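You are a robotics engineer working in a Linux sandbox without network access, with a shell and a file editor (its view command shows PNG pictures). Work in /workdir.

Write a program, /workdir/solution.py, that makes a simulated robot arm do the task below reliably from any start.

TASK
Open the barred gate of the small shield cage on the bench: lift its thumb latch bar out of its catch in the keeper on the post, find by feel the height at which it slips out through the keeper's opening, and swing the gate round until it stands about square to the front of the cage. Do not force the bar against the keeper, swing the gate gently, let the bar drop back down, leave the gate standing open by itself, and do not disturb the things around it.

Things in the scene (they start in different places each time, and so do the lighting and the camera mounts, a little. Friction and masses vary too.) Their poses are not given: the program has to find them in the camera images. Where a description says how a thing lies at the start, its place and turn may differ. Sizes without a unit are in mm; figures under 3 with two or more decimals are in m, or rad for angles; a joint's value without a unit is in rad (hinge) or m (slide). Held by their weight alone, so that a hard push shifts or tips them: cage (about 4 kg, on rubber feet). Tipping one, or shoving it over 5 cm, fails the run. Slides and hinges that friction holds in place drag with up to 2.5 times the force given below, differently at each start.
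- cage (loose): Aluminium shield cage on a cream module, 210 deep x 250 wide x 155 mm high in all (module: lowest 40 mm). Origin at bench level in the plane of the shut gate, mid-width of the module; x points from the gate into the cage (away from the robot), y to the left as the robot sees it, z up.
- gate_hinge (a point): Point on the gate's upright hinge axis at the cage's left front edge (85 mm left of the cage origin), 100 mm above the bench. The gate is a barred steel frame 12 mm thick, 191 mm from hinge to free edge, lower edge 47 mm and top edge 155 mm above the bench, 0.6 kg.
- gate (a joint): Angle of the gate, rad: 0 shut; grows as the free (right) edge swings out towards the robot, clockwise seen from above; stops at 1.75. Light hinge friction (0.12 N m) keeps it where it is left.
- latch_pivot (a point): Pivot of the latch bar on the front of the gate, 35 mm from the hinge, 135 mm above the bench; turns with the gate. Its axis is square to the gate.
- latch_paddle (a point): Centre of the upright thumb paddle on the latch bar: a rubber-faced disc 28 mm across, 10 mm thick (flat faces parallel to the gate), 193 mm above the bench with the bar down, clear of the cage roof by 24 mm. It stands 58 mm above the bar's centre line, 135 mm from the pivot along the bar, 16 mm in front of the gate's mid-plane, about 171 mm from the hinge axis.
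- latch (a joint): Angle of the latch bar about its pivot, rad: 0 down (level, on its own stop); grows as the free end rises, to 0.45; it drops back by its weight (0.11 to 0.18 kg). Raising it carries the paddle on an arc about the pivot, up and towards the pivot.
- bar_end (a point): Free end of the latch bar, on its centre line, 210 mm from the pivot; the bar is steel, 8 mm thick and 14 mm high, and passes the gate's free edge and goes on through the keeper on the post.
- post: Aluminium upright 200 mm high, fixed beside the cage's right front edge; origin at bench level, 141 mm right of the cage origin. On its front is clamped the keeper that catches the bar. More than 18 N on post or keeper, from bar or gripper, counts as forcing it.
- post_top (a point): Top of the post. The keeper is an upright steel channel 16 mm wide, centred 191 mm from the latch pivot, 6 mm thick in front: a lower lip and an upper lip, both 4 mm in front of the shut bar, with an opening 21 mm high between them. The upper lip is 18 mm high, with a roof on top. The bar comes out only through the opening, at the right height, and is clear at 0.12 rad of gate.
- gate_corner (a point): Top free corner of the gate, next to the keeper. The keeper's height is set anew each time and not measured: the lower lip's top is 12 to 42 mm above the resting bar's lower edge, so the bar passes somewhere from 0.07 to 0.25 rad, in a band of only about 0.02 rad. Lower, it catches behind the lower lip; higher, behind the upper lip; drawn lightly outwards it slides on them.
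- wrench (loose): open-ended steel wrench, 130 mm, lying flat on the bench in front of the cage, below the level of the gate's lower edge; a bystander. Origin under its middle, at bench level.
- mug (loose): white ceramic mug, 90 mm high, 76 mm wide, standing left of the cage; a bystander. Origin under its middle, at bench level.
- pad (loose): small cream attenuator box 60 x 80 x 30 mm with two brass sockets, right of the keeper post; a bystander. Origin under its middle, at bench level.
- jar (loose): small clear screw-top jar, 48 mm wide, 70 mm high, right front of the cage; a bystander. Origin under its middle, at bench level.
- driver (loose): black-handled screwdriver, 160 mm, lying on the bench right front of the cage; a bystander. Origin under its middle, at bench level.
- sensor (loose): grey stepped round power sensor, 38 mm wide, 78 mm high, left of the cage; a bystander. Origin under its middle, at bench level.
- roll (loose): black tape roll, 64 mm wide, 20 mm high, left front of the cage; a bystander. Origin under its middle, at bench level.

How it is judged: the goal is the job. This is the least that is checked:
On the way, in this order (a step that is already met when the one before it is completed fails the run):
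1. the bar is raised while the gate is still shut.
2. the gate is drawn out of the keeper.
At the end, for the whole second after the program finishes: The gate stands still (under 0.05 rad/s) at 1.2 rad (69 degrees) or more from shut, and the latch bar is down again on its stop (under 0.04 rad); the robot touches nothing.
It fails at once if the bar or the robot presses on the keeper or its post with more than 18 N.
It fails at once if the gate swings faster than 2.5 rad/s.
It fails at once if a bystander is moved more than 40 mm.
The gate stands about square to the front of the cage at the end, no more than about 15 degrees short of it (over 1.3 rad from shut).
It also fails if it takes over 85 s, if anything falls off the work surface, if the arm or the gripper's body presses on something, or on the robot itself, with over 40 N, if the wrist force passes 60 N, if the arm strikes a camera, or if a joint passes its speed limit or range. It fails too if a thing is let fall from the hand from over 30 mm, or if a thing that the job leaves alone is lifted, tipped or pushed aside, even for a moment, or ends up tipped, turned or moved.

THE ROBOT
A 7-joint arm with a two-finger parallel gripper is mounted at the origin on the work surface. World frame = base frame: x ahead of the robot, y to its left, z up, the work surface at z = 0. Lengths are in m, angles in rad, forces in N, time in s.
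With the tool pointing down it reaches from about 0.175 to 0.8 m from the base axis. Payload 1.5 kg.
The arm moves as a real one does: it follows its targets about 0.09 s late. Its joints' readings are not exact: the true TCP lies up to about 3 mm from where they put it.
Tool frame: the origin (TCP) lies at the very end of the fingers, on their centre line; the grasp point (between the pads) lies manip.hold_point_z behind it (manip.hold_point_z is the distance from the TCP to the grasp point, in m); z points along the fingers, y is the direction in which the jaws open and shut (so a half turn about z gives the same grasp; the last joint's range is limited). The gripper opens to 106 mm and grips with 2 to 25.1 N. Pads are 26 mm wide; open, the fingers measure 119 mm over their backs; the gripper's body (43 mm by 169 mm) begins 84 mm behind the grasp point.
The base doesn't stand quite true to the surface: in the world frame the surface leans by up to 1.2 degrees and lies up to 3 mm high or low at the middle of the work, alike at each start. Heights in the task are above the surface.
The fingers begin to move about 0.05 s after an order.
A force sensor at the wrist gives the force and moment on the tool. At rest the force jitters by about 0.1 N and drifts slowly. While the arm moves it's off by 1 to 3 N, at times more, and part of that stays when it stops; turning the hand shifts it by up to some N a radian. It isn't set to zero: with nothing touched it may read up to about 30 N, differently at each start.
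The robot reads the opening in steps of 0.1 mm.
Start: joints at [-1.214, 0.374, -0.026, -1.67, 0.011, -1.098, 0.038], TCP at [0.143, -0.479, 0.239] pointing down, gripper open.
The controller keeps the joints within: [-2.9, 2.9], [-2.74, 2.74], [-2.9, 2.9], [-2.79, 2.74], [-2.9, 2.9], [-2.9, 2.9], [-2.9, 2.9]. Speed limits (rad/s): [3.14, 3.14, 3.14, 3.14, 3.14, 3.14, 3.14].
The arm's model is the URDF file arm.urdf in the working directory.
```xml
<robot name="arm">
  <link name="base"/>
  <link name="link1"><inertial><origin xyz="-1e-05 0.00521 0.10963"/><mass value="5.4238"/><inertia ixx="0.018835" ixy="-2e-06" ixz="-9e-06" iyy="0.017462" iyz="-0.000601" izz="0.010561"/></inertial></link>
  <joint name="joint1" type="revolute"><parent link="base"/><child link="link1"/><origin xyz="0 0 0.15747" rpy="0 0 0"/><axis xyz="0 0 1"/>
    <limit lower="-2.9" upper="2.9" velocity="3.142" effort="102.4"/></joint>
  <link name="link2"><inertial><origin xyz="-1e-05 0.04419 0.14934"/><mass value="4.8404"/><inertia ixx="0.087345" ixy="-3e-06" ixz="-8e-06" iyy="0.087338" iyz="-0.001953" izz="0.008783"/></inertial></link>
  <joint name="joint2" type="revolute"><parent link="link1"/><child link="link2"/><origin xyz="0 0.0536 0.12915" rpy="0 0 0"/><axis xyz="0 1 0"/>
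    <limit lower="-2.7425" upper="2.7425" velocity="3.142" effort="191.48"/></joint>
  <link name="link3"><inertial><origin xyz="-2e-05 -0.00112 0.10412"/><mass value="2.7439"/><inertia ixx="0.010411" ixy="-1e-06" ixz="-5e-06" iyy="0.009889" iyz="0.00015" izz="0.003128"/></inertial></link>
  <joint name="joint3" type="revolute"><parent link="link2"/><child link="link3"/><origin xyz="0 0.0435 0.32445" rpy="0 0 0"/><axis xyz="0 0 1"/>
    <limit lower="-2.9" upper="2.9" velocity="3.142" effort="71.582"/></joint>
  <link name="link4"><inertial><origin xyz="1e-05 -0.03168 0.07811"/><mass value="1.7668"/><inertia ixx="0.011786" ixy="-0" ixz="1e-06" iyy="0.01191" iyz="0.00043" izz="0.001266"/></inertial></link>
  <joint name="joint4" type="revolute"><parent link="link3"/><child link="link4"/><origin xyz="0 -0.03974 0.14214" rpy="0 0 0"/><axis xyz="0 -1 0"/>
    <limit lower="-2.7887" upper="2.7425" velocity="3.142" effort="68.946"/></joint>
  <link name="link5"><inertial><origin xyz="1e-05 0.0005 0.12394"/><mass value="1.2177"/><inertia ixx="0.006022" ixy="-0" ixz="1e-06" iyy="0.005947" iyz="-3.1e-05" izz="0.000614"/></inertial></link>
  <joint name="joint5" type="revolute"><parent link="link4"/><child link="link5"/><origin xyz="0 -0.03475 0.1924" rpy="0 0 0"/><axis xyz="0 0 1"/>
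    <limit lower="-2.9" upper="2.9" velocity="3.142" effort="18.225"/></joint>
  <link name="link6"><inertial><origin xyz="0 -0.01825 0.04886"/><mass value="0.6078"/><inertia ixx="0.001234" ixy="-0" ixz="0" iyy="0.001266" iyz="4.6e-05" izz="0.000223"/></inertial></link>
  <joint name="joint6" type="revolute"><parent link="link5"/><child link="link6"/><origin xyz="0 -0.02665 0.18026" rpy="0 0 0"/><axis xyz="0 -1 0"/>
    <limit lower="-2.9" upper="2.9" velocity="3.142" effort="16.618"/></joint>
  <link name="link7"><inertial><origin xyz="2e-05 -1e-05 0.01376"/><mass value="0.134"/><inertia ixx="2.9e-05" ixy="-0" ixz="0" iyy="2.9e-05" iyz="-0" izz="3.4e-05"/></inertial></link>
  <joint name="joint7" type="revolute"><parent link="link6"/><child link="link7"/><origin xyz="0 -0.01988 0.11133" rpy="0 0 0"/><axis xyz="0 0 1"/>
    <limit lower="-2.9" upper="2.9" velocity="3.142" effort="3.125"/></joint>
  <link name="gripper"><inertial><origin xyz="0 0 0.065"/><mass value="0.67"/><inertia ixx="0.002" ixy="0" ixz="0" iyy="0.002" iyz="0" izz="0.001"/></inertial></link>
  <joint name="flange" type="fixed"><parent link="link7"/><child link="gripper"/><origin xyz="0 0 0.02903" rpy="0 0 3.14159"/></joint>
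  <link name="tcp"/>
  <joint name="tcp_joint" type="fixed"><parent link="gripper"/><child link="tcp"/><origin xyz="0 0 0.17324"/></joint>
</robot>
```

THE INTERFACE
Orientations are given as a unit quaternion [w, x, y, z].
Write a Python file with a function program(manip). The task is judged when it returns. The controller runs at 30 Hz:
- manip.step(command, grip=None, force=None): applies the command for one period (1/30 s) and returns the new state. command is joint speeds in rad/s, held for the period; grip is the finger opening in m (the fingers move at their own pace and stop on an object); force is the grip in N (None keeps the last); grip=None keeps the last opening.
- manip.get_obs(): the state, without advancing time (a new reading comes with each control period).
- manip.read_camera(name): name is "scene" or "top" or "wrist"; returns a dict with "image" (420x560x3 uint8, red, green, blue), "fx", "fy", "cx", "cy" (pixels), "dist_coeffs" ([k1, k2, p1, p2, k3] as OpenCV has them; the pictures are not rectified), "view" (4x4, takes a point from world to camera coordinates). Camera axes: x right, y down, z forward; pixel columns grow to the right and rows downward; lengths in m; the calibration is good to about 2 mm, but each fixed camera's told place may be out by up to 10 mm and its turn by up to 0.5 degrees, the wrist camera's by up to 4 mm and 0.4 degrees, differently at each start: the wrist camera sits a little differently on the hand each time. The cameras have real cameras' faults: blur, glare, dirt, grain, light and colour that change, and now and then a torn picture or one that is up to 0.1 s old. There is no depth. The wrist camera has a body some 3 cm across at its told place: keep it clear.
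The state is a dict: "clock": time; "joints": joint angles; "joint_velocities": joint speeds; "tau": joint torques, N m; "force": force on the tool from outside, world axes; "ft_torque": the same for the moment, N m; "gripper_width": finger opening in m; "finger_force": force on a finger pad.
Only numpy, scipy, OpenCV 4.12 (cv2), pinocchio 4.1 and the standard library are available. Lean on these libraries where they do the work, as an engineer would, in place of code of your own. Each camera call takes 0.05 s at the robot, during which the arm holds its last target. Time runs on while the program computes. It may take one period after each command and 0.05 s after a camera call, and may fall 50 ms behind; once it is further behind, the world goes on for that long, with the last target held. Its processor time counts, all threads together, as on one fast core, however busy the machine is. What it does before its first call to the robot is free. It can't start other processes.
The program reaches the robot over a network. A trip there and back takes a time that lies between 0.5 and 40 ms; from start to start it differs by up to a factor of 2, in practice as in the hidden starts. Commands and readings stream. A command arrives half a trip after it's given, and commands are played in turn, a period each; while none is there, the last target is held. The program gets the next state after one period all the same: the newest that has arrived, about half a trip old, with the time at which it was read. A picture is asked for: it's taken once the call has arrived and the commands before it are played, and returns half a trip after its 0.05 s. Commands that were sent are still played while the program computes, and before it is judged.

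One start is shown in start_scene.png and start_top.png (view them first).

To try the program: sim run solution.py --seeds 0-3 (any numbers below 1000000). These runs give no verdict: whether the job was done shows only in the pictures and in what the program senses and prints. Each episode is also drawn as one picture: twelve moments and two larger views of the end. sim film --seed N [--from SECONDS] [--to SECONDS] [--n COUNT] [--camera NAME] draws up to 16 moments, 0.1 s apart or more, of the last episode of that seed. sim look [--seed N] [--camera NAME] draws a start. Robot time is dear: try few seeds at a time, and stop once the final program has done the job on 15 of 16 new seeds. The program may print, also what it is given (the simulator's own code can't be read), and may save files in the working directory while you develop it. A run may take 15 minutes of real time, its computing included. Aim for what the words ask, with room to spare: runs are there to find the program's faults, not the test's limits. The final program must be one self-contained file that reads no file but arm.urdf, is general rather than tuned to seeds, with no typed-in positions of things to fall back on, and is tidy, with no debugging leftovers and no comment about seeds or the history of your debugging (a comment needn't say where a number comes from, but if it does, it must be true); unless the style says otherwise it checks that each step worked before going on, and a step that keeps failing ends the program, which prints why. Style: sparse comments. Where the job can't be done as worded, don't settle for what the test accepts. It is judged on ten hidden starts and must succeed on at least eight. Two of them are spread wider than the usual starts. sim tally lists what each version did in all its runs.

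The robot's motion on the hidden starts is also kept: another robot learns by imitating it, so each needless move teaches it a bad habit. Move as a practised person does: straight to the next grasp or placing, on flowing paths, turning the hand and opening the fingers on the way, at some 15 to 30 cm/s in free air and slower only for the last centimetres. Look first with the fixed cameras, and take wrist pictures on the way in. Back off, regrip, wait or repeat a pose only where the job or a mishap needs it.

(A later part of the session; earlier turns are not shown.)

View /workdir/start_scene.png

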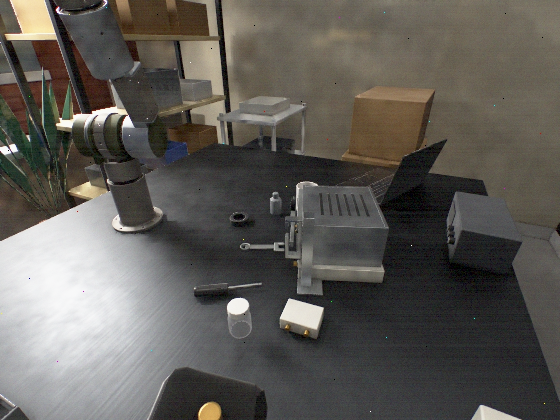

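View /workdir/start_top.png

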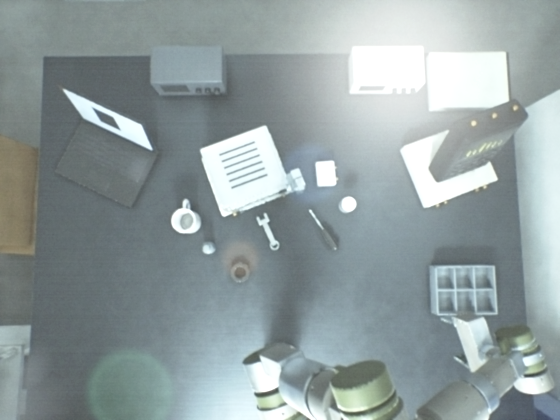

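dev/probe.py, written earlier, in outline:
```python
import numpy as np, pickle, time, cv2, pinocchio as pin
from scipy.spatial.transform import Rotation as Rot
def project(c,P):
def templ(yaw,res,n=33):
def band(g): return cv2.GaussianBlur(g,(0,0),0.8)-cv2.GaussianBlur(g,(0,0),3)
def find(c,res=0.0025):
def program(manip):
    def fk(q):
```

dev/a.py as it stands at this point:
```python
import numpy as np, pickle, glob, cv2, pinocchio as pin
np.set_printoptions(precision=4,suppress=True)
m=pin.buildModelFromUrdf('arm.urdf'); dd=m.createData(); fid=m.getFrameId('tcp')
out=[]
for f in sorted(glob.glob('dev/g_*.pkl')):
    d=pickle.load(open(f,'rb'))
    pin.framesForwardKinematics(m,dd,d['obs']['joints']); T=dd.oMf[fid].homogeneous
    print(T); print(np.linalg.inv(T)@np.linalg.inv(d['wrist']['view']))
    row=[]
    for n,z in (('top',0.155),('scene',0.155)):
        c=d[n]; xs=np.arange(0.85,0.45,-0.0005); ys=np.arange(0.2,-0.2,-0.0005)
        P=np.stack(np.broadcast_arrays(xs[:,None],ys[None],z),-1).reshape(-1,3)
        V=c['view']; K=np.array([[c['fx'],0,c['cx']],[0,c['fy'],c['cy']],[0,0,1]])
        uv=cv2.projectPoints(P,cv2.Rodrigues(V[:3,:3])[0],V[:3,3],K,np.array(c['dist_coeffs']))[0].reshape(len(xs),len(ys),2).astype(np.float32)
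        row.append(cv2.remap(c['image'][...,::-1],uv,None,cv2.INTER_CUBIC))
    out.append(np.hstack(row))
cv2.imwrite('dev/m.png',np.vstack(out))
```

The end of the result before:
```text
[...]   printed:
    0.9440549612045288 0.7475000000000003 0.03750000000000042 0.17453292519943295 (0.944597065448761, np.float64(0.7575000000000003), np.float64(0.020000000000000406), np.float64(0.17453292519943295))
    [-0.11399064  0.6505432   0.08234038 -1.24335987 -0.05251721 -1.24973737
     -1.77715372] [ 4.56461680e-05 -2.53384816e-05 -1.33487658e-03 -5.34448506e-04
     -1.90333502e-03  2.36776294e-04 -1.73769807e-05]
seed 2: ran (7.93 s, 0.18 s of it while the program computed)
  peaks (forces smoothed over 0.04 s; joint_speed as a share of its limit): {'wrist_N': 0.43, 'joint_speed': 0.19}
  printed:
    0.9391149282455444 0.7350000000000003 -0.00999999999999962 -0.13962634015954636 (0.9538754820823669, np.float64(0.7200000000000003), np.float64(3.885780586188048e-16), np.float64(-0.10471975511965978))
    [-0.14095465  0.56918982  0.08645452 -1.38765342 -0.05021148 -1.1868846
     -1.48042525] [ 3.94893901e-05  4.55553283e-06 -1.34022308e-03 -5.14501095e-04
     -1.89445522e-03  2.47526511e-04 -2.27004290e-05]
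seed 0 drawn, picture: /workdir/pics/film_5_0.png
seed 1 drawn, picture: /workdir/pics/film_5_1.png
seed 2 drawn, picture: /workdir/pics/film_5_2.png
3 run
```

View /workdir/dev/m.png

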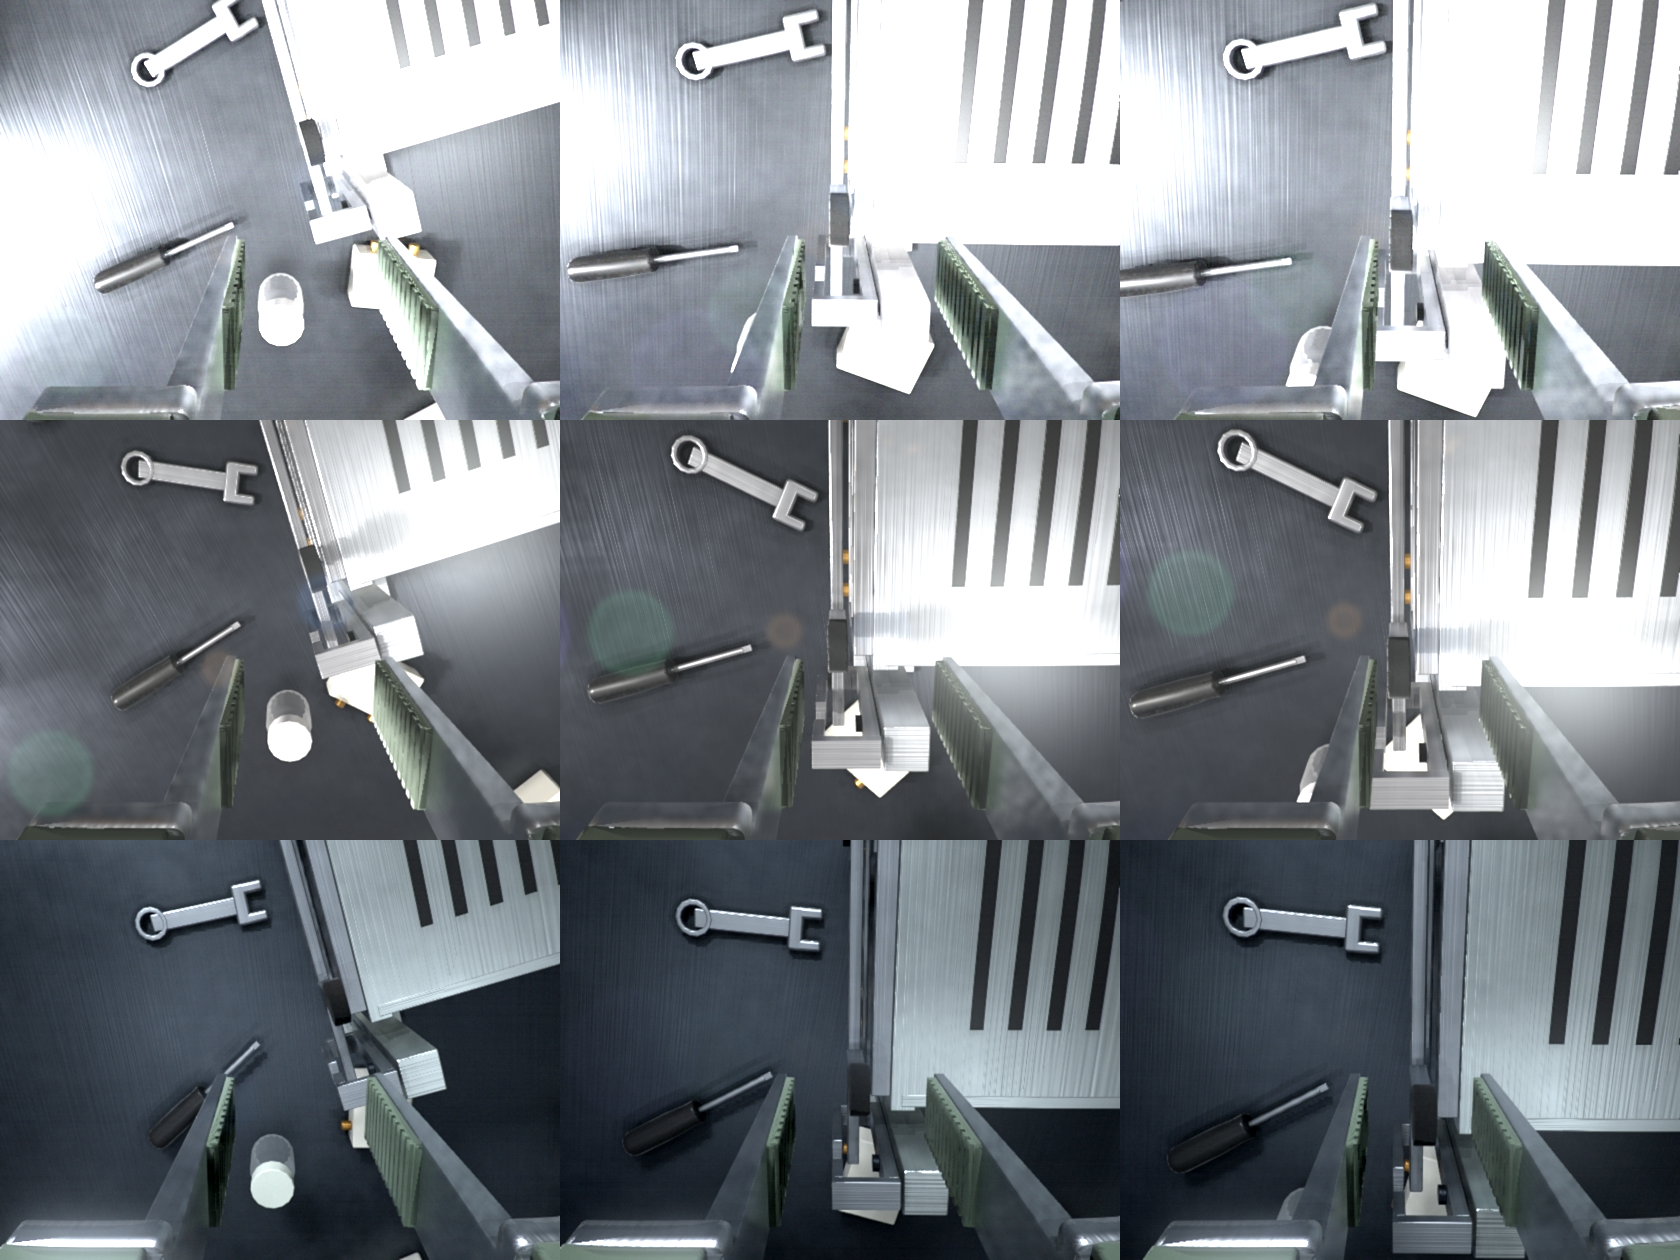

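```bash
cd /workdir; cat > dev/b.py <<'E'
import sys; sys.path.insert(0,'dev')
from probe import *
import glob
from scipy.optimize import least_squares
from scipy.ndimage import map_coordinates
np.set_printoptions(precision=4,suppress=True,linewidth=150)
# par: x,y,z,yaw,roll,pitch, pitchS, width, half len
def frame(p):
    return Rot.from_euler('xyz',[p[4],p[5],p[3]]).as_matrix(),p[:3]
def pts(p):
    P=[];N=[]
    for k in range(6):
        u=(k-2.5)*p[6]
        for v in np.linspace(-0.054,0.054,19):
            for s in(-1,1): P.append([u+s*p[7]/2,v,0]);N.append([s,0,0])
        for du in(-.0015,0,.0015):
            for s in(-1,1): P.append([u+du,s*p[8],0]);N.append([0,s,0])
    for u in np.linspace(-.06,.08,15): P.append([u,-p[9],0]);N.append([0,1,0])
    R,t=frame(p); return np.array(P)@R.T+t,np.array(N)@R.T
def meas(c,p,rng):
    P,N=pts(p); s=np.linspace(-rng,rng,41)
    uv=project(c,P[:,None]+s[None,:,None]*N[:,None])
    g=cv2.GaussianBlur(c['image'].mean(2).astype(np.float32),(0,0),0.8)
    I=map_coordinates(g,[uv[...,1],uv[...,0]],order=1,cval=np.nan)
    D=np.gradient(I,axis=1); ok=np.isfinite(D).all(1); D=np.nan_to_num(D).clip(0)
    D=(D-0.5*D.max(1,keepdims=True)).clip(0); off=(D*s).sum(1)/(D.sum(1)+1e-9)
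    ok&=(np.nan_to_num(I[:,-1]-I[:,0])>20)
    m=project(c,P+off[:,None]*N)
    T=np.cross(N,[0,0,1]); t=project(c,P+1e-3*T)-project(c,P); n=np.stack([-t[:,1],t[:,0]],1); n/=np.linalg.norm(n,axis=1,keepdims=True)
    return m,n,ok
rows=[]
for f,init in zip(sorted(glob.glob('dev/p_*')),[(0,0),(0.008,0),(-0.0,0)]):
    d=pickle.load(open(f,'rb')); x,y,yaw=d['est']; cams=[p[0] for p in d['pics'][1:]]
    p=np.array([x+init[0],y,0.155,yaw,0,0,.022,.007,.06,.11])
    for rng in (.009,.009,.007,.004,.003,.002,.002):
        M=[meas(c,p,rng) for c in cams]
        def res(p_):
            P,_=pts(p_); w=1 if rng<.005 else 1000
            return np.concatenate([((project(c,P)-m)*n).sum(1)[ok] for c,(m,n,ok) in zip(cams,M)]+[w*(p_[[2,4,5,6,7,8,9]]-p[[2,4,5,6,7,8,9]])*100*(rng>.005),[(p_[8]-.06)*1000]])
        r=least_squares(res,p,loss='soft_l1',f_scale=.5,x_scale=1e-3); p=r.x
    print(f,p,np.median(abs(r.fun)),[m[2].sum() for m in M])
    R,t=frame(p); row=[]
    for c in cams:
        us=np.arange(-0.15,-0.09,.00015); vs=np.arange(-.055,-.115,-.00015)
        P=np.stack(np.broadcast_arrays(us[None],vs[:,None],0.038),-1)@R.T+t
        im=cv2.remap(c['image'][...,::-1],project(c,P).astype(np.float32),None,cv2.INTER_CUBIC)
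        im=(255*(im/255.)**.7).astype(np.uint8).copy()
        a=np.linspace(0,2*np.pi,40); 
        for u in(-.005,.005):
            Q=np.stack([0*a-.126+u,-.085+.014*np.cos(a),.038+.014*np.sin(a)],1)@R.T+t
            C=np.linalg.inv(c['view'])[:3,3]; Ql=(Q-t)@R; Cl=(C-t)@R
            Q=Cl+(Ql-Cl)*((.038-Cl[2])/(Ql[:,2]-Cl[2]))[:,None]
            cv2.polylines(im,[np.stack([(Q[:,0]+.15)/.00015,(-.055-Q[:,1])/.00015],1).astype(np.int32)],True,(0,0,255))
        row.append(im[:400,:400])
    rows.append(np.hstack(row))
cv2.imwrite('dev/m.png',np.vstack(rows))
E
python3 dev/b.py
```

View /workdir/dev/m.png

```text
dev/p_0.728_0.008.pkl [0.7203 0.0013 0.1622 0.065  0.0138 0.0006 0.0219 0.0071 0.06   0.1101] 0.33427235207043465 [np.int64(65), np.int64(130), np.int64(93)]
dev/p_0.735_-0.010.pkl [ 0.749  -0.0196  0.1573 -0.1279  0.006   0.0025  0.0223  0.0081  0.06    0.11  ] 0.19408549833472058 [np.int64(49), np.int64(111), np.int64(81)]
dev/p_0.748_0.038.pkl [ 0.7516  0.0172  0.1648  0.1774  0.0097 -0.025   0.0215  0.008   0.06    0.1087] 0.28704689843128284 [np.int64(76), np.int64(144), np.int64(110)]
```

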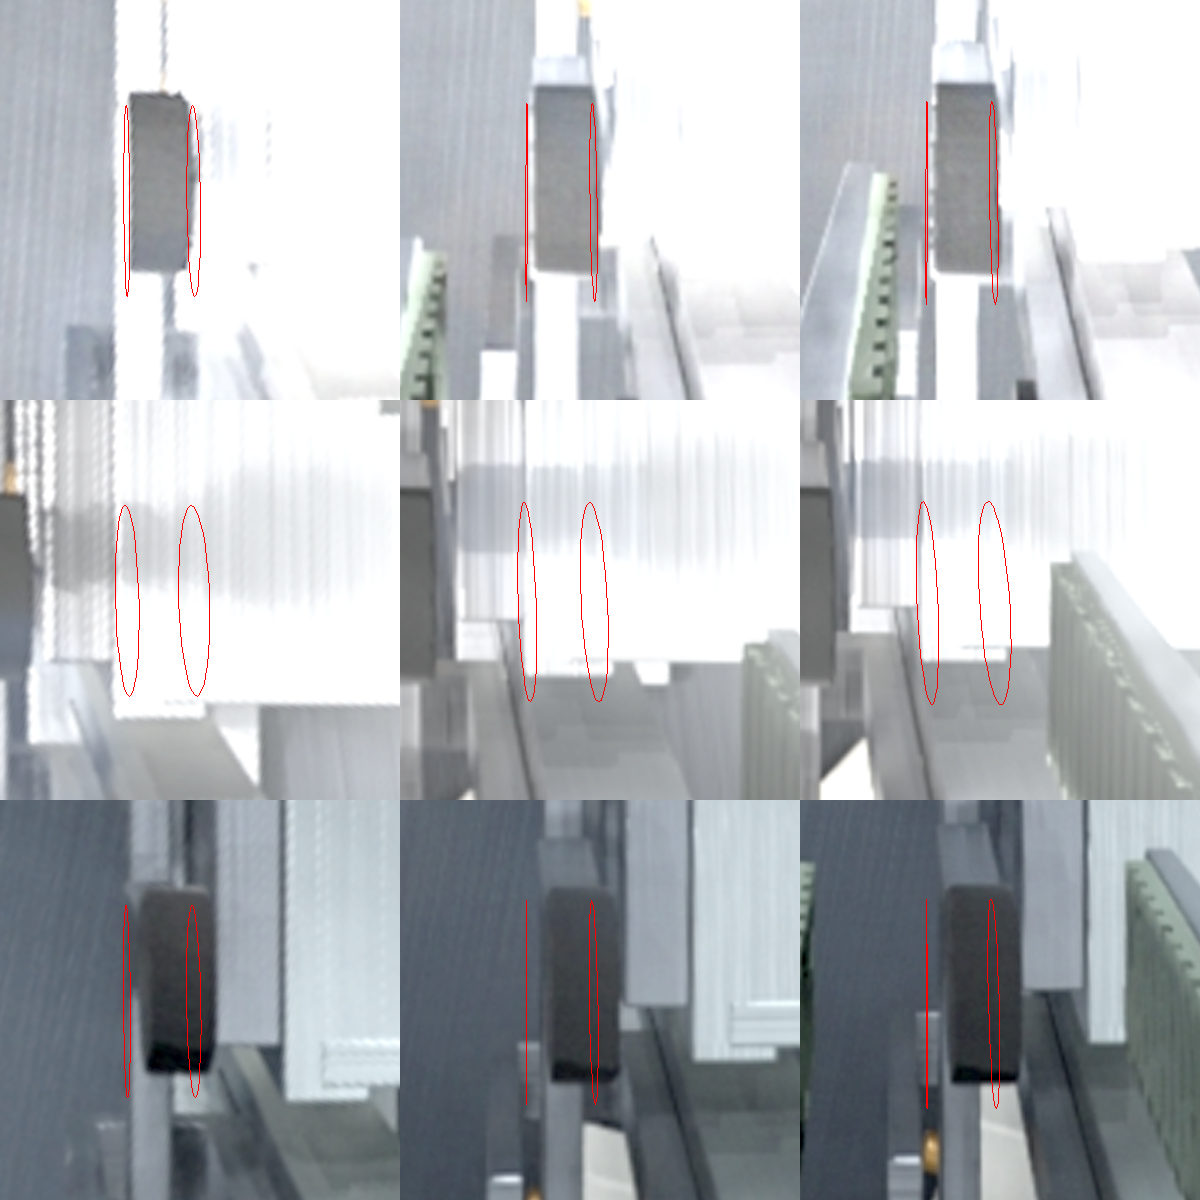

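```bash
cd /workdir; cat > dev/plot.py <<'E'
import numpy as np, cv2
COL=[(0,0,220),(0,160,0),(220,0,0),(0,160,200),(160,0,160),(160,160,0),(0,0,0)]
def panel(t,Y,title,w=800,h=220):
    Y=np.asarray(Y,float); Y=Y.reshape(len(t),-1); t=np.asarray(t); im=np.full((h,w,3),255,np.uint8)
    lo,hi=np.nanmin(Y),np.nanmax(Y); hi+=1e-9; 
    X=lambda a:50+(a-t[0])/(t[-1]-t[0])*(w-60); Z=lambda a:h-20-(a-lo)/(hi-lo)*(h-40)
    st=10**np.floor(np.log10((hi-lo)/2)); st*= 5 if (hi-lo)/st>12 else 2 if (hi-lo)/st>7 else 1
    for v in np.arange(np.ceil(lo/st)*st,hi,st):
        cv2.line(im,(50,int(Z(v))),(w,int(Z(v))),(220,)*3); cv2.putText(im,f'{v:.3g}' if abs(v)>1e-9 else '0',(0,int(Z(v))+4),0,.4,(0,0,0))
    for v in np.arange(np.ceil(t[0]),t[-1]):
        cv2.line(im,(int(X(v)),0),(int(X(v)),h-15),(220,)*3); cv2.putText(im,f'{v:.0f}',(int(X(v)),h-3),0,.4,(0,0,0))
    for k in range(Y.shape[1]): cv2.polylines(im,[np.stack([X(t),Z(Y[:,k])],1).astype(np.int32)],False,COL[k],1,cv2.LINE_AA)
    cv2.putText(im,title,(60,13),0,.5,(0,0,0)); return im
E
cat > dev/c.py <<'E'
import sys; sys.path.insert(0,'dev')
from plot import *; import pickle,glob
cols=[]
for f in sorted(glob.glob('dev/p_*')):
    L=pickle.load(open(f,'rb'))['log']; t=[o['clock'] for q,o in L]; g=lambda k:np.array([o[k] for q,o in L])
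    cols.append(np.vstack([panel(t,g('force')-g('force')[0],'F',600),panel(t,g('ft_torque')-g('ft_torque')[0],'M',600),panel(t,g('joint_velocities'),'qd',600),panel(t,np.array([q for q,o in L])-g('joints'),'err',600),panel(t,g('gripper_width'),'w',600)]))
    print(np.diff(t)[:12].round(3), np.diff(t).max())
cv2.imwrite('dev/m.png',np.hstack(cols))
E
python3 dev/c.py
```

View /workdir/dev/m.png

```text
[0.033 0.033 0.033 0.033 0.033 0.033 0.033 0.033 0.033 0.033 0.033 0.033] 0.11670000000000069
[0.033 0.033 0.033 0.033 0.033 0.033 0.033 0.033 0.033 0.033 0.033 0.033] 0.10839999999999961
[0.033 0.033 0.033 0.033 0.033 0.033 0.033 0.033 0.033 0.033 0.033 0.033] 0.11670000000000069
```

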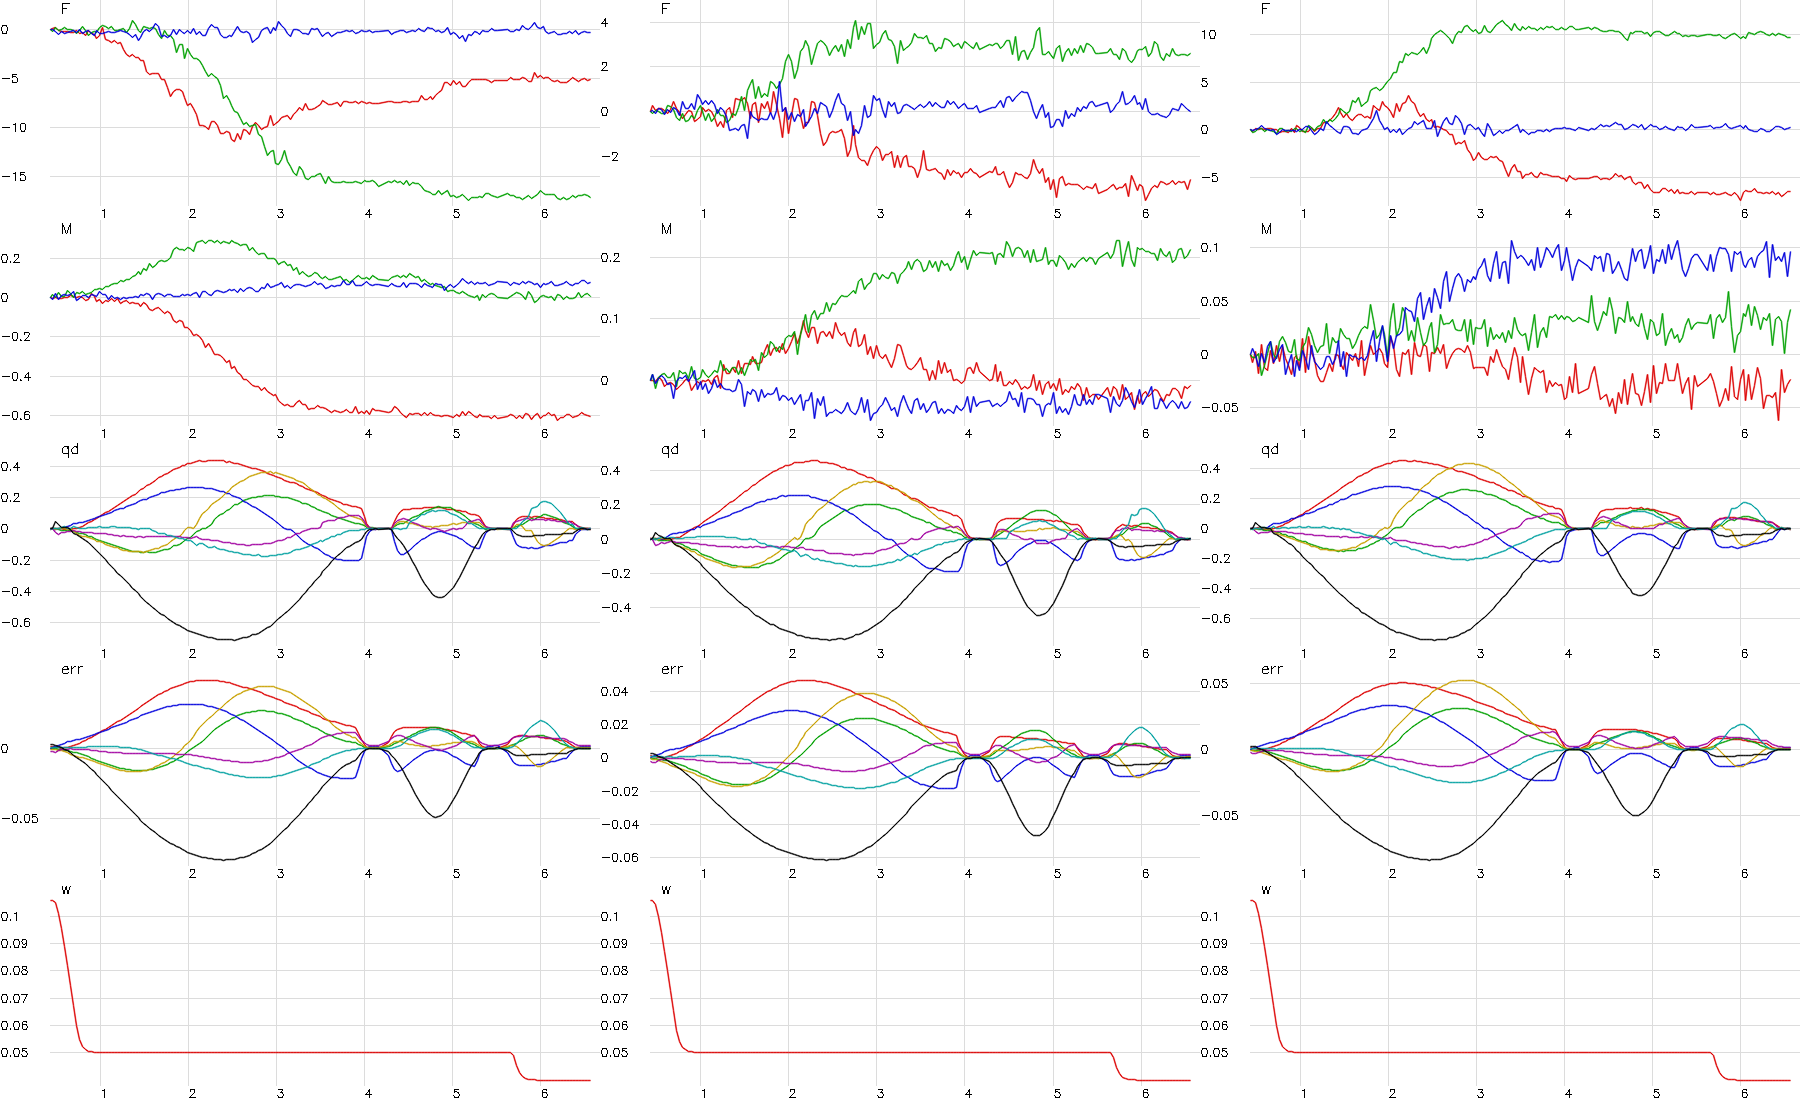

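```bash
cd /workdir; cat > dev/c.py <<'E'
import sys; sys.path.insert(0,'dev')
from plot import *; import pickle,glob,pinocchio as pin
m=pin.buildModelFromUrdf('arm.urdf'); d=m.createData(); fid=m.getFrameId('tcp')
def fk(q):
    pin.framesForwardKinematics(m,d,q); return d.oMf[fid].homogeneous.copy()
cols=[]
for f in sorted(glob.glob('dev/p_*')):
    D=pickle.load(open(f,'rb')); L=D['log']; t=[o['clock'] for q,o in L]
    F=np.array([fk(o['joints'])[:3,:3].T@o['force'] for q,o in L]);M=np.array([fk(o['joints'])[:3,:3].T@o['ft_torque'] for q,o in L])
    print(F[0],M[0]); 
    for c,o in D['pics']: print((np.linalg.inv(fk(o['joints']))@np.linalg.inv(c['view']))[:3,3])
    cols.append(np.vstack([panel(t,F-F[0],'F',600),panel(t,M-M[0],'M',600),cv2.resize(D['pics'][3][0]['image'][220:420,200:440,::-1],(600,500),interpolation=cv2.INTER_CUBIC)]))
cv2.imwrite('dev/m.png',np.hstack(cols))
E
python3 dev/c.py
```

View /workdir/dev/m.png

```text
[-4.43047271 -4.16827076  9.14437469] [ 0.07614165 -0.17243568 -0.0443616 ]
[ 0.06629579 -0.012704   -0.15391681]
[ 0.06620058 -0.01267516 -0.15391441]
[ 0.06620477 -0.01271378 -0.15383015]
[ 0.06625033 -0.01267819 -0.15388539]
[1.91178625 0.84632027 8.02844415] [ 0.13061418 -0.00666342 -0.02997397]
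[ 0.06629893 -0.01274227 -0.15389876]
[ 0.06623135 -0.01265476 -0.15391117]
[ 0.06620639 -0.01268602 -0.1538039 ]
[ 0.06624197 -0.01266901 -0.15386853]
[5.10159575 0.68326768 2.52206166] [ 0.0068941  -0.01544454 -0.01449783]
[ 0.06629431 -0.01266816 -0.15391943]
[ 0.06616633 -0.01268358 -0.1539131 ]
[ 0.0661968  -0.01271375 -0.15383408]
[ 0.06623646 -0.01268642 -0.15387583]
```

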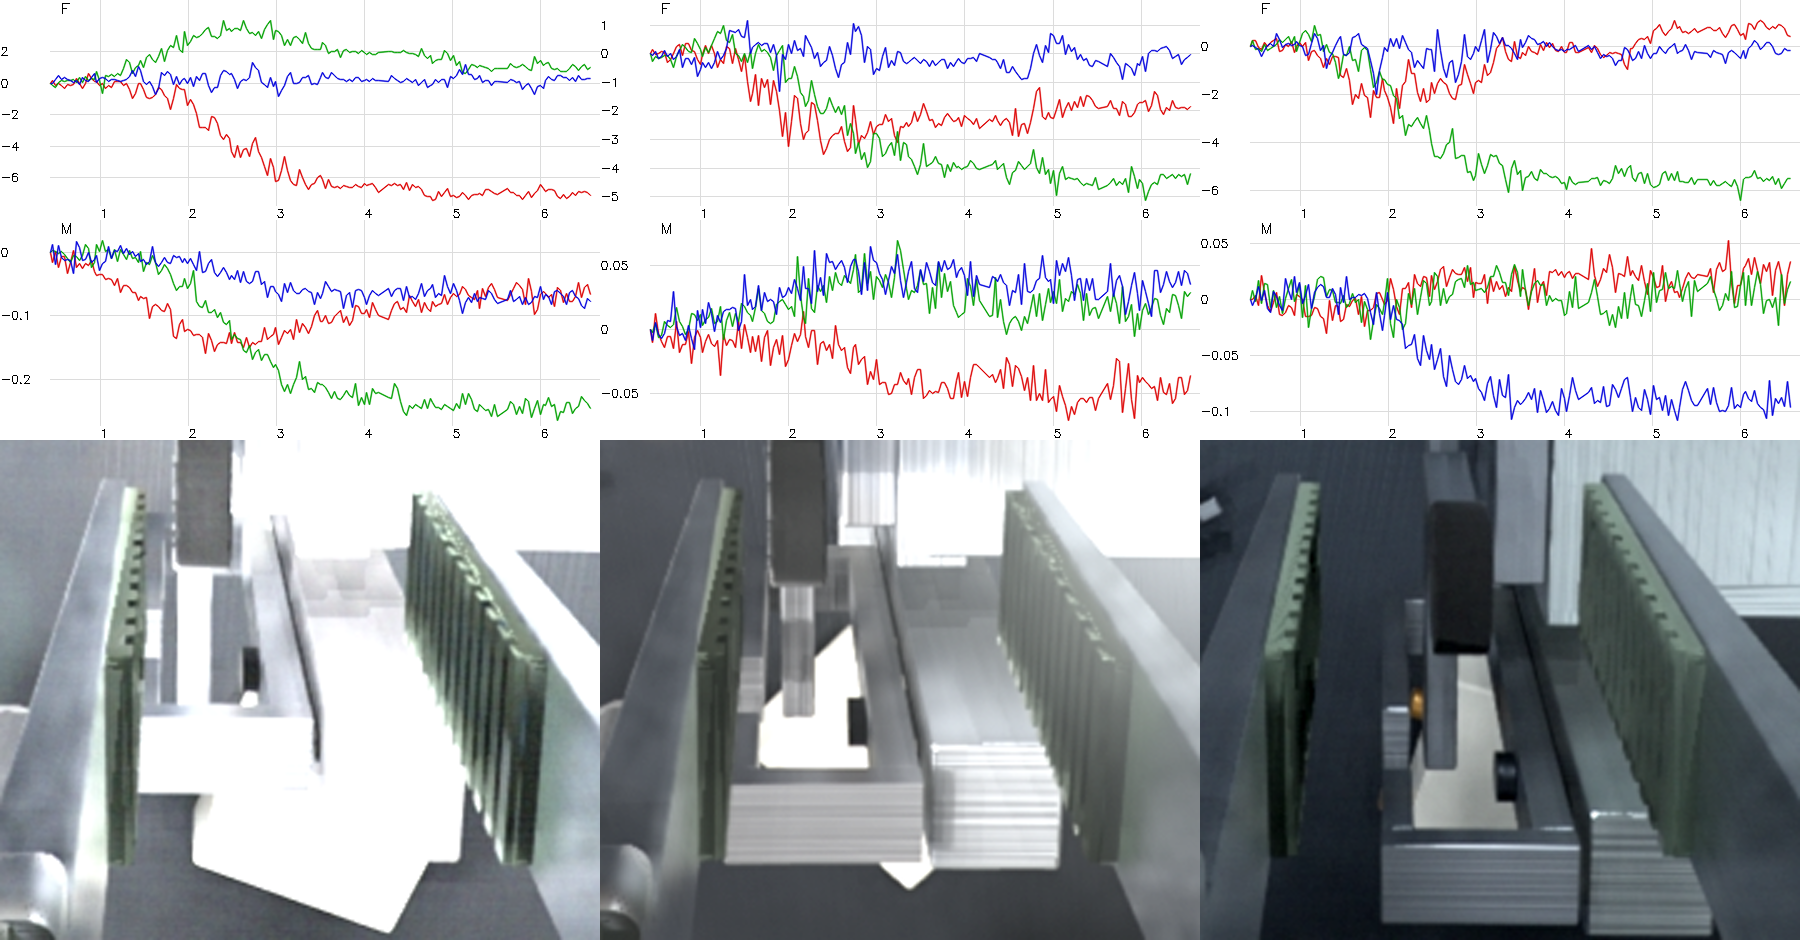

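```bash
cd /workdir; cat > solution.py <<'E'
"""Unlatch the shield cage's gate by feel and swing it open."""
import cv2
import numpy as np
import pinocchio as pin
from scipy.ndimage import map_coordinates
from scipy.optimize import least_squares

cv2.setNumThreads(1)
DT = 1 / 30
X, Y, Z = np.eye(3)

# Cage geometry, in the cage's frame.
HINGE = np.array([0.0, 0.085, 0.0])
PIVOT = np.array([-0.016, 0.050, 0.135])
PADDLE = np.array([-0.016, -0.085, 0.193])
PADDLE_THICKNESS = 0.010
GATE_ARM = HINGE[1] - PADDLE[1]
LATCH_ARM = np.linalg.norm(PADDLE - PIVOT)
GATE_CLEAR = 0.12
GATE_OPEN = np.pi / 2
SLOT_CENTRE = np.array([0.108, -0.002, 0.155])
SLOT_PITCH, SLOT_WIDTH, SLOT_LENGTH = 0.022, 0.008, 0.120
SLOT_ROWS = (np.arange(6) - 2.5) * SLOT_PITCH
ROOF_HALF_WIDTH = 0.110

OPENING = 0.040
GRIP = 10.0
PULL = 5.5


class Failure(Exception):
    pass


def shift(v):
    return pin.SE3(np.eye(3), np.asarray(v, float))


def turn(rotvec, about=np.zeros(3)):
    rotation = pin.exp3(np.asarray(rotvec, float))
    return pin.SE3(rotation, about - rotation @ about)


def apply(pose, points):
    return points @ pose.rotation.T + pose.translation


def heading(pose):
    return np.arctan2(pose.rotation[1, 0], pose.rotation[0, 0])


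def ease(u):
    u = np.clip(u, 0, 1)
    return u * u * (3 - 2 * u)


def beyond(value, band):
    return value - np.clip(value, -band, band)


# ---------------------------------------------------------------- vision

def project(shot, points):
    p = points @ shot["view"][:3, :3].T + shot["view"][:3, 3]
    xy = p[..., :2] / p[..., 2:]
    r2 = (xy * xy).sum(-1, keepdims=True)
    k1, k2 = shot["dist_coeffs"][:2]
    r2 = np.minimum(r2, 1.0)
    return xy * (1 + r2 * (k1 + r2 * k2)) * [shot["fx"], shot["fy"]] + [shot["cx"], shot["cy"]]


def grey(shot):
    return cv2.cvtColor(shot["image"], cv2.COLOR_RGB2GRAY).astype(np.float32)


def rectify(shot, plane, xs, ys):
    """The picture resampled on a grid in a plane, and which of the grid it covers."""
    grid = np.stack(np.broadcast_arrays(xs[:, None], ys[None], 0.0), -1)
    uv = project(shot, apply(plane, grid)).astype(np.float32)
    image = grey(shot)
    seen = ((uv > 0) & (uv < np.array(image.shape[::-1]) - 1)).all(-1)
    return cv2.remap(image, uv, None, cv2.INTER_LINEAR, borderMode=cv2.BORDER_REPLICATE), seen


def band_pass(image, res):
    return cv2.GaussianBlur(image, (0, 0), 0.002 / res) - cv2.GaussianBlur(image, (0, 0), 0.0075 / res)


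def slot_template(yaw, res, half):
    x, y = np.mgrid[-half:half + 1, -half:half + 1] * res
    u, v = np.cos(yaw) * x + np.sin(yaw) * y, np.cos(yaw) * y - np.sin(yaw) * x
    across = np.clip((SLOT_WIDTH / 2 - np.abs(u[..., None] - SLOT_ROWS).min(-1)) / res + 0.5, 0, 1)
    along = np.clip((SLOT_LENGTH / 2 - np.abs(v)) / res + 0.5, 0, 1)
    return band_pass(-(across * along).astype(np.float32), res)


class CageFinder:
    """Locates the cage by the six slots in its roof."""
    RES, HALF = 0.0025, 34

    def __init__(self):
        self.templates = {yaw: slot_template(yaw, self.RES, self.HALF)
                          for yaw in np.radians(np.arange(-56, 57, 4))}
        self.straight = slot_template(0, self.RES, self.HALF)
        edges = []
        for side in (-1, 1):
            for row in SLOT_ROWS:
                edges += [(row + side * SLOT_WIDTH / 2, y, side, 0) for y in np.linspace(-0.053, 0.053, 12)]
                edges += [(row + x, side * SLOT_LENGTH / 2, 0, side) for x in (-0.0015, 0, 0.0015)]
        edges += [(x, -ROOF_HALF_WIDTH, 0, 1) for x in np.linspace(-0.06, 0.07, 12)]
        edges = np.array(edges)
        self.points = np.pad(edges[:, :2], ((0, 0), (0, 1)))
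        self.normals = np.pad(edges[:, 2:], ((0, 0), (0, 1)))  # from dark to bright

    def search(self, shot):
        """Search the whole bench in a fixed camera's picture."""
        xs, ys = np.arange(0.3, 1.05, self.RES), np.arange(-0.45, 0.45, self.RES)
        image = band_pass(rectify(shot, shift(SLOT_CENTRE * Z), xs, ys)[0], self.RES)
        found = []
        for yaw, template in self.templates.items():
            _, score, _, (j, i) = cv2.minMaxLoc(cv2.matchTemplate(image, template, cv2.TM_CCOEFF_NORMED))
            found.append((score, xs[i + self.HALF], ys[j + self.HALF], yaw))
        score, x, y, yaw = max(found)
        if score < 0.65:
            return None
        return shift([x, y, SLOT_CENTRE[2]]) * turn(yaw * Z) * shift(-SLOT_CENTRE)

    def refine(self, shot, cage):
        """Correct a rough pose from a wrist picture."""
        roof = self.align(shot, cage * shift(SLOT_CENTRE))
        image = cv2.GaussianBlur(grey(shot), (0, 0), 0.8)
        for reach in (0.005, 0.003, 0.002):
            pixels, across, valid = self.find_edges(shot, image, roof, reach)
            if valid.sum() < 40:
                return None

            def moved(d):
                return roof * shift(d[:3]) * turn(d[3:])

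            def residual(d):
                pose = moved(d)
                miss = ((project(shot, apply(pose, self.points[valid])) - pixels) * across).sum(1)
                return np.r_[miss, pose.rotation[:2, 2] / 0.012]

            fit = least_squares(residual, np.zeros(6), loss="soft_l1", f_scale=0.5, x_scale=1e-3, max_nfev=4)
            roof = moved(fit.x)
        good = np.abs(fit.fun[:-2]) < 1.3
        ends = good & (self.normals[valid, 1] != 0)
        if good.mean() < 0.8 or ends.sum() < 6:
            return None
        return roof * shift(-SLOT_CENTRE)

    def align(self, shot, roof):
        margin = 14
        axis = np.arange(-self.HALF - margin, self.HALF + margin + 1) * self.RES
        image, seen = rectify(shot, roof, axis, axis)
        scores = cv2.matchTemplate(band_pass(image, self.RES) * seen, self.straight, cv2.TM_CCORR)
        offset = (np.array(cv2.minMaxLoc(scores)[3][::-1]) - margin) * self.RES
        roof = roof * shift([*offset, 0])
        # The slots repeat: the front one is the one with plain roof before it.
        rows = SLOT_ROWS[0] + np.arange(-2.5, 2, 0.5) * SLOT_PITCH
        profile = rectify(shot, roof, rows, np.linspace(-0.052, -0.02, 12))[0].mean(1)
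        darkness = np.minimum(profile[:-2:2], profile[2::2]) - profile[1::2]
        front = np.argmax(np.diff(darkness.clip(0))) - 1
        return roof * shift(front * SLOT_PITCH * X)

    def find_edges(self, shot, image, roof, reach):
        steps = np.linspace(-reach, reach, 21)
        lines = project(shot, apply(roof, self.points[:, None] + steps[:, None] * self.normals[:, None]))
        levels = map_coordinates(image, [lines[..., 1], lines[..., 0]], order=1, cval=-1)
        valid = (levels.min(1) >= 0) & (levels[:, -1] - levels[:, 0] > 12)
        slope = np.gradient(levels[valid], axis=1)
        weight = (slope - 0.5 * slope.max(1, keepdims=True)).clip(0) + 1e-9
        pixels = (lines[valid] * weight[..., None]).sum(1) / weight.sum(1, keepdims=True)
        points, tangent = self.points[valid], 0.001 * np.cross(self.normals[valid], Z)
        along = project(shot, apply(roof, points + tangent)) - project(shot, apply(roof, points))
        across = along[:, ::-1] * [-1, 1] / np.linalg.norm(along, axis=1, keepdims=True)
        return pixels, across, valid


# ---------------------------------------------------------------- arm

class Arm:
    JOINTS = [0, 1, 3, 4, 5, 6]  # the third joint is held, which keeps the elbow up

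    def __init__(self, manip):
        self.manip = manip
        self.model = pin.buildModelFromUrdf("arm.urdf")
        self.data = self.model.createData()
        self.tcp = self.model.getFrameId("tcp")
        self.obs = manip.get_obs()
        self.target = np.array(self.obs["joints"])
        self.history = []
        self.offset = np.zeros((3, 3))

    def pose(self, joints=None):
        pin.framesForwardKinematics(self.model, self.data, self.obs["joints"] if joints is None else joints)
        return self.data.oMf[self.tcp].copy()

    def step(self, goal, grip=None, force=None):
        q = self.target.copy()
        for _ in range(3):
            error = pin.log6(self.pose(q).actInv(goal)).vector
            jacobian = pin.computeFrameJacobian(self.model, self.data, q, self.tcp)[:, self.JOINTS]
            q[self.JOINTS] += np.linalg.solve(jacobian.T @ jacobian + 1e-5 * np.eye(6), jacobian.T @ error)
        speed = (q - self.target) / DT
        if np.abs(speed).max() > 2.8 or np.any(np.abs(q) > self.model.upperPositionLimit - 0.03):
            raise Failure("the path is out of the arm's reach")
        self.target = q
        self.obs = self.manip.step(speed, grip, force)
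        self.history.append((self.turn_terms(), self.obs["force"]))

    def turn_terms(self):
        return np.r_[1, self.pose().rotation[:2, 0]]

    def tare(self):
        """Learn the sensor's offset against the hand's turn from the free motion so far."""
        terms, forces = map(np.array, zip(*self.history))
        self.offset = np.linalg.lstsq(terms, forces, rcond=1e-2)[0]
        self.offset[0] += (forces - terms @ self.offset)[-5:].mean(0)

    def force(self):
        return self.obs["force"] - self.turn_terms() @ self.offset

    @property
    def width(self):
        return self.obs["gripper_width"]


# ---------------------------------------------------------------- the job

class Job:
    def __init__(self, manip):
        self.manip = manip
        self.finder = CageFinder()
        self.arm = Arm(manip)
        self.hold = shift(PADDLE - (manip.hold_point_z + 0.003) * Z) * turn(np.pi / 2 * Z) * turn(np.pi * X)
        self.cage = None
        self.gate = self.latch = 0.0
        self.give = np.zeros(3)

    def gate_frame(self):
        return self.cage * turn(-self.gate * Z, HINGE)

    def hand(self):
        return self.gate_frame() * shift(self.give) * turn(-self.latch * X, PIVOT) * self.hold

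    def load(self):
        """Force on the hand in the gate's axes."""
        return self.gate_frame().rotation.T @ self.arm.force()

    def locate(self):
        for camera in ("top", "scene") * 3:
            self.cage = self.finder.search(self.manip.read_camera(camera))
            if self.cage is not None:
                return
        raise Failure("the cage is not to be seen in the fixed cameras")

    def approach(self):
        """One arc from the start down onto the paddle, steered by wrist pictures."""
        arm = self.arm
        start, aim = arm.pose(arm.target), self.hand()
        corners = np.array([start.translation, 0.6 * start.translation + 0.4 * aim.translation + 0.1 * Z,
                            aim.translation + 0.19 * Z, aim.translation + 0.05 * Z])
        t = np.linspace(0, 1, 200)[:, None]
        curve = np.hstack([(1 - t) ** 3, 3 * t * (1 - t) ** 2, 3 * t * t * (1 - t), t ** 3]) @ corners
        curve = np.vstack([curve, aim.translation])
        travelled = np.r_[0, np.cumsum(np.linalg.norm(np.diff(curve, axis=0), axis=1))]
        length = travelled[-1]
        spin = heading(self.cage) + np.pi / 2 - heading(start)
        lean = pin.log3(start.rotation.T @ (turn(-spin * Z) * aim).rotation)

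        looks, sightings = [0.13, 0.065], 0
        left, speed = length, 0.0
        correction, wanted = np.zeros(6), np.zeros(6)
        while left > 0:
            speed = min(speed + 0.6 * DT, 0.29, 0.02 + 1.2 * left)
            left = max(left - speed * DT, 0)
            u = ease((length - left) / (length - 0.07))
            position = np.array([np.interp(length - left, travelled, c) for c in curve.T])
            correction += 0.2 * (wanted - correction)
            rotation = pin.exp3(correction[3:]) @ pin.exp3(u * spin * Z) @ start.rotation @ pin.exp3(u * lean)
            goal = pin.SE3(rotation, position + correction[:3])
            arm.step(goal, OPENING)
            if looks and left < looks[0]:
                looks.pop(0)
                cage = self.finder.refine(self.manip.read_camera("wrist"), self.cage)
                if cage is not None:
                    self.cage, sightings = cage, sightings + 1
                    hand = self.hand()
                    wanted = np.r_[hand.translation - aim.translation, pin.log3(hand.rotation @ aim.rotation.T)]
                    print("look", left, np.round(wanted, 4), np.round(cage.translation, 4), np.round(pin.rpy.matrixToRpy(cage.rotation), 4))
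                if not looks:
                    if not sightings:
                        raise Failure("the wrist camera does not show the cage")
                    arm.tare()
            if not looks and np.linalg.norm(arm.force()) > 6:
                raise Failure("the fingers met something on the way down")

    def grasp(self):
        """Close on the paddle, yielding sideways so as not to push the gate."""
        width, settled = OPENING, 0
        for i in range(90):
            if width > 0.024:
                self.arm.tare()
            width = max(width - DT * (0.07 if width > 0.022 else 0.025), 0)
            push = self.load()[0]
            self.cage = self.cage * shift(np.clip(0.001 * beyond(push, 0.7), -0.008, 0.008) * DT * X)
            self.arm.step(self.hand(), width, GRIP)
            held = abs(self.arm.width - PADDLE_THICKNESS) < 0.002 and self.arm.obs["finger_force"] > 0.6 * GRIP
            settled = settled + 1 if held and abs(push) < 2 else 0
            if settled > 2:
                self.arm.step(self.hand(), 0)
                return
        raise Failure("the paddle is not between the fingers")

    def unlatch(self):
        for i in range(15):
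            self.latch = 0.05 * ease((i + 1) / 15)
            self.arm.step(self.hand())
        for i in range(450):
            pull = self.load()[0]
            self.gate += np.clip(0.0008 * (PULL - pull), -0.004, 0.004) / GATE_ARM * DT
            self.latch += 0.04 * np.clip((pull - 2.5) / 2, 0, 1) * DT
            self.arm.step(self.hand())
            if np.linalg.norm(self.load()) > 14:
                raise Failure("too much force")
            if self.gate > 0.06:
                print("out at", self.latch)
                return
            if self.latch > 0.3:
                break
        raise Failure("the keeper's opening was not found")

    def swing(self):
        top, speed = self.latch, 0.02
        while self.gate < GATE_OPEN:
            limit = 0.2 if self.gate < GATE_CLEAR else 0.95
            speed = min(speed + 1.5 * DT, limit, np.sqrt(0.002 + 2 * 1.2 * (GATE_OPEN - self.gate)))
            self.gate += speed * DT
            self.latch = top + (0.02 - top) * ease((self.gate - 0.3) / (GATE_OPEN - 0.4))
            load = self.load()
            self.give[1:] += 0.001 * beyond(load[1:] + [0, 1], 1.5) * DT
            self.arm.step(self.hand())
            if np.linalg.norm(load) > 14:
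                raise Failure("too much force")
        print("give", self.give)

    def release(self):
        for _ in range(8):
            self.arm.step(self.hand(), 0.03)
        hand = self.hand()
        for i in range(21):
            self.arm.step(shift(0.08 * ease((i + 1) / 21) * Z) * hand, OPENING)


def program(manip):
    job = Job(manip)
    try:
        job.locate()
        job.approach()
        job.grasp()
        job.unlatch()
        job.swing()
        job.release()
    except Failure as failure:
        print("Stopped:", failure)
E
cat > dev/wrap.py <<'E'

import pickle as _pk, time as _t, sys as _s
_prog=program
class _M:
    def __init__(s,m): s.m=m; s.hold_point_z=m.hold_point_z; s.log=[]; s.pics=[]; s.job=None
    def get_obs(s): return s.m.get_obs()
    def read_camera(s,n):
        c=s.m.read_camera(n); s.pics.append((n,c,s.m.get_obs(),None if s.job.cage is None else s.job.cage.homogeneous)); return c
    def step(s,c,grip=None,force=None):
        o=s.m.step(c,grip,force); j=s.job; f=_s._getframe(2); 
        while f.f_back.f_code.co_name not in('program','run') : f=f.f_back
        s.log.append(dict(o=o,q=j.arm.target.copy(),gate=j.gate,latch=j.latch,give=j.give.copy(),cage=j.cage.homogeneous,off=j.arm.offset.copy(),ph=f.f_code.co_name)); return o
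def program(manip):
    m=_M(manip); init=Job.__init__
    def ini(self,a): m.job=self; init(self,a)
    Job.__init__=ini
    try: _prog(m)
    finally:
        Job.__init__=init
        import zlib
        c=[p for p in m.pics if p[0]=='top'][0][1]['view']
        name='dev/r_%08x.pkl'%zlib.crc32(np.round(c,4).tobytes()); print(name)
        _pk.dump(dict(log=m.log,pics=m.pics),open(name,'wb'))
E
cat > dev/t.py <<'E'
import sys; sys.path.insert(0,'.')
from solution import *
import pickle,glob,time
np.set_printoptions(precision=4,suppress=True,linewidth=150)
F=CageFinder()
for f in sorted(glob.glob('dev/p_*')):
    d=pickle.load(open(f,'rb')); t=time.process_time(); c=F.search(d['top']); print(f,c.translation,heading(c),time.process_time()-t)
    for p in d['pics'][1:]:
      for e in ([0,0,0],[.012,.01,0],[-.012,-.01,0]):
        t=time.process_time(); r=F.refine(p[0],c*shift(e)); t=time.process_time()-t
        print('  ',None if r is None else (apply(r,PADDLE),pin.rpy.matrixToRpy(r.rotation)),round(t,3))
E
OMP_NUM_THREADS=1 python3 dev/t.py
```

```text
dev/p_0.728_0.008.pkl [0.6196 0.002  0.    ] 0.06981317007977318 0.3401610559999999
   (array([ 0.6014, -0.0892,  0.2002]), array([-0.0026,  0.0078,  0.0595])) 0.091
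   (array([ 0.6014, -0.0892,  0.2002]), array([-0.0026,  0.0078,  0.0595])) 0.082
   (array([ 0.6014, -0.0892,  0.2002]), array([-0.0027,  0.0077,  0.0596])) 0.085
   (array([ 0.603, -0.089,  0.198]), array([-0.0065,  0.001 ,  0.0606])) 0.078
   (array([ 0.6254, -0.0875,  0.1976]), array([-0.0102,  0.0015,  0.0594])) 0.082
   (array([ 0.6254, -0.0875,  0.1976]), array([-0.0103,  0.0015,  0.0594])) 0.085
   (array([ 0.6256, -0.0879,  0.1974]), array([-0.0046, -0.0013,  0.0637])) 0.085
   (array([ 0.6256, -0.0879,  0.1974]), array([-0.0046, -0.0013,  0.0637])) 0.081
   None 0.085
dev/p_0.735_-0.010.pkl [0.6283 0.007  0.    ] -0.13962634015954636 0.32705130600000043
   (array([ 0.5913, -0.0831,  0.1959]), array([ 0.003 , -0.0066, -0.1285])) 0.078
   (array([ 0.5913, -0.0829,  0.1964]), array([ 0.0019, -0.0042, -0.1293])) 0.082
   (array([ 0.5913, -0.0831,  0.1959]), array([ 0.003 , -0.0066, -0.1285])) 0.085
   (array([ 0.5919, -0.0818,  0.1976]), array([-0.0012, -0.0016, -0.1317])) 0.083
   (array([ 0.5919, -0.0818,  0.1976]), array([-0.0012, -0.0016, -0.1317])) 0.084
   (array([ 0.592 , -0.0822,  0.1971]), array([ 0.0007, -0.0034, -0.1292])) 0.085
   (array([ 0.592 , -0.082 ,  0.1969]), array([-0.0002, -0.0024, -0.1309])) 0.081
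   (array([ 0.592 , -0.082 ,  0.1969]), array([-0.0002, -0.0024, -0.1309])) 0.088
   (array([ 0.5921, -0.0823,  0.1966]), array([ 0.0007, -0.0036, -0.1293])) 0.064
dev/p_0.748_0.038.pkl [0.6403 0.0244 0.    ] 0.13962634015954636 0.2901781879999996
   (array([ 0.6444, -0.0838,  0.1981]), array([-0.0011, -0.001 ,  0.1526])) 0.076
   (array([ 0.6444, -0.0838,  0.1981]), array([-0.0011, -0.001 ,  0.1527])) 0.081
   (array([ 0.6444, -0.0838,  0.1981]), array([-0.0011, -0.001 ,  0.1524])) 0.084
   None 0.085
   (array([ 0.6452, -0.0845,  0.1982]), array([-0.0057, -0.0008,  0.1575])) 0.084
   (array([ 0.6451, -0.0843,  0.198 ]), array([-0.005 , -0.0008,  0.1553])) 0.06
   None 0.081
   None 0.081
   None 0.085
```

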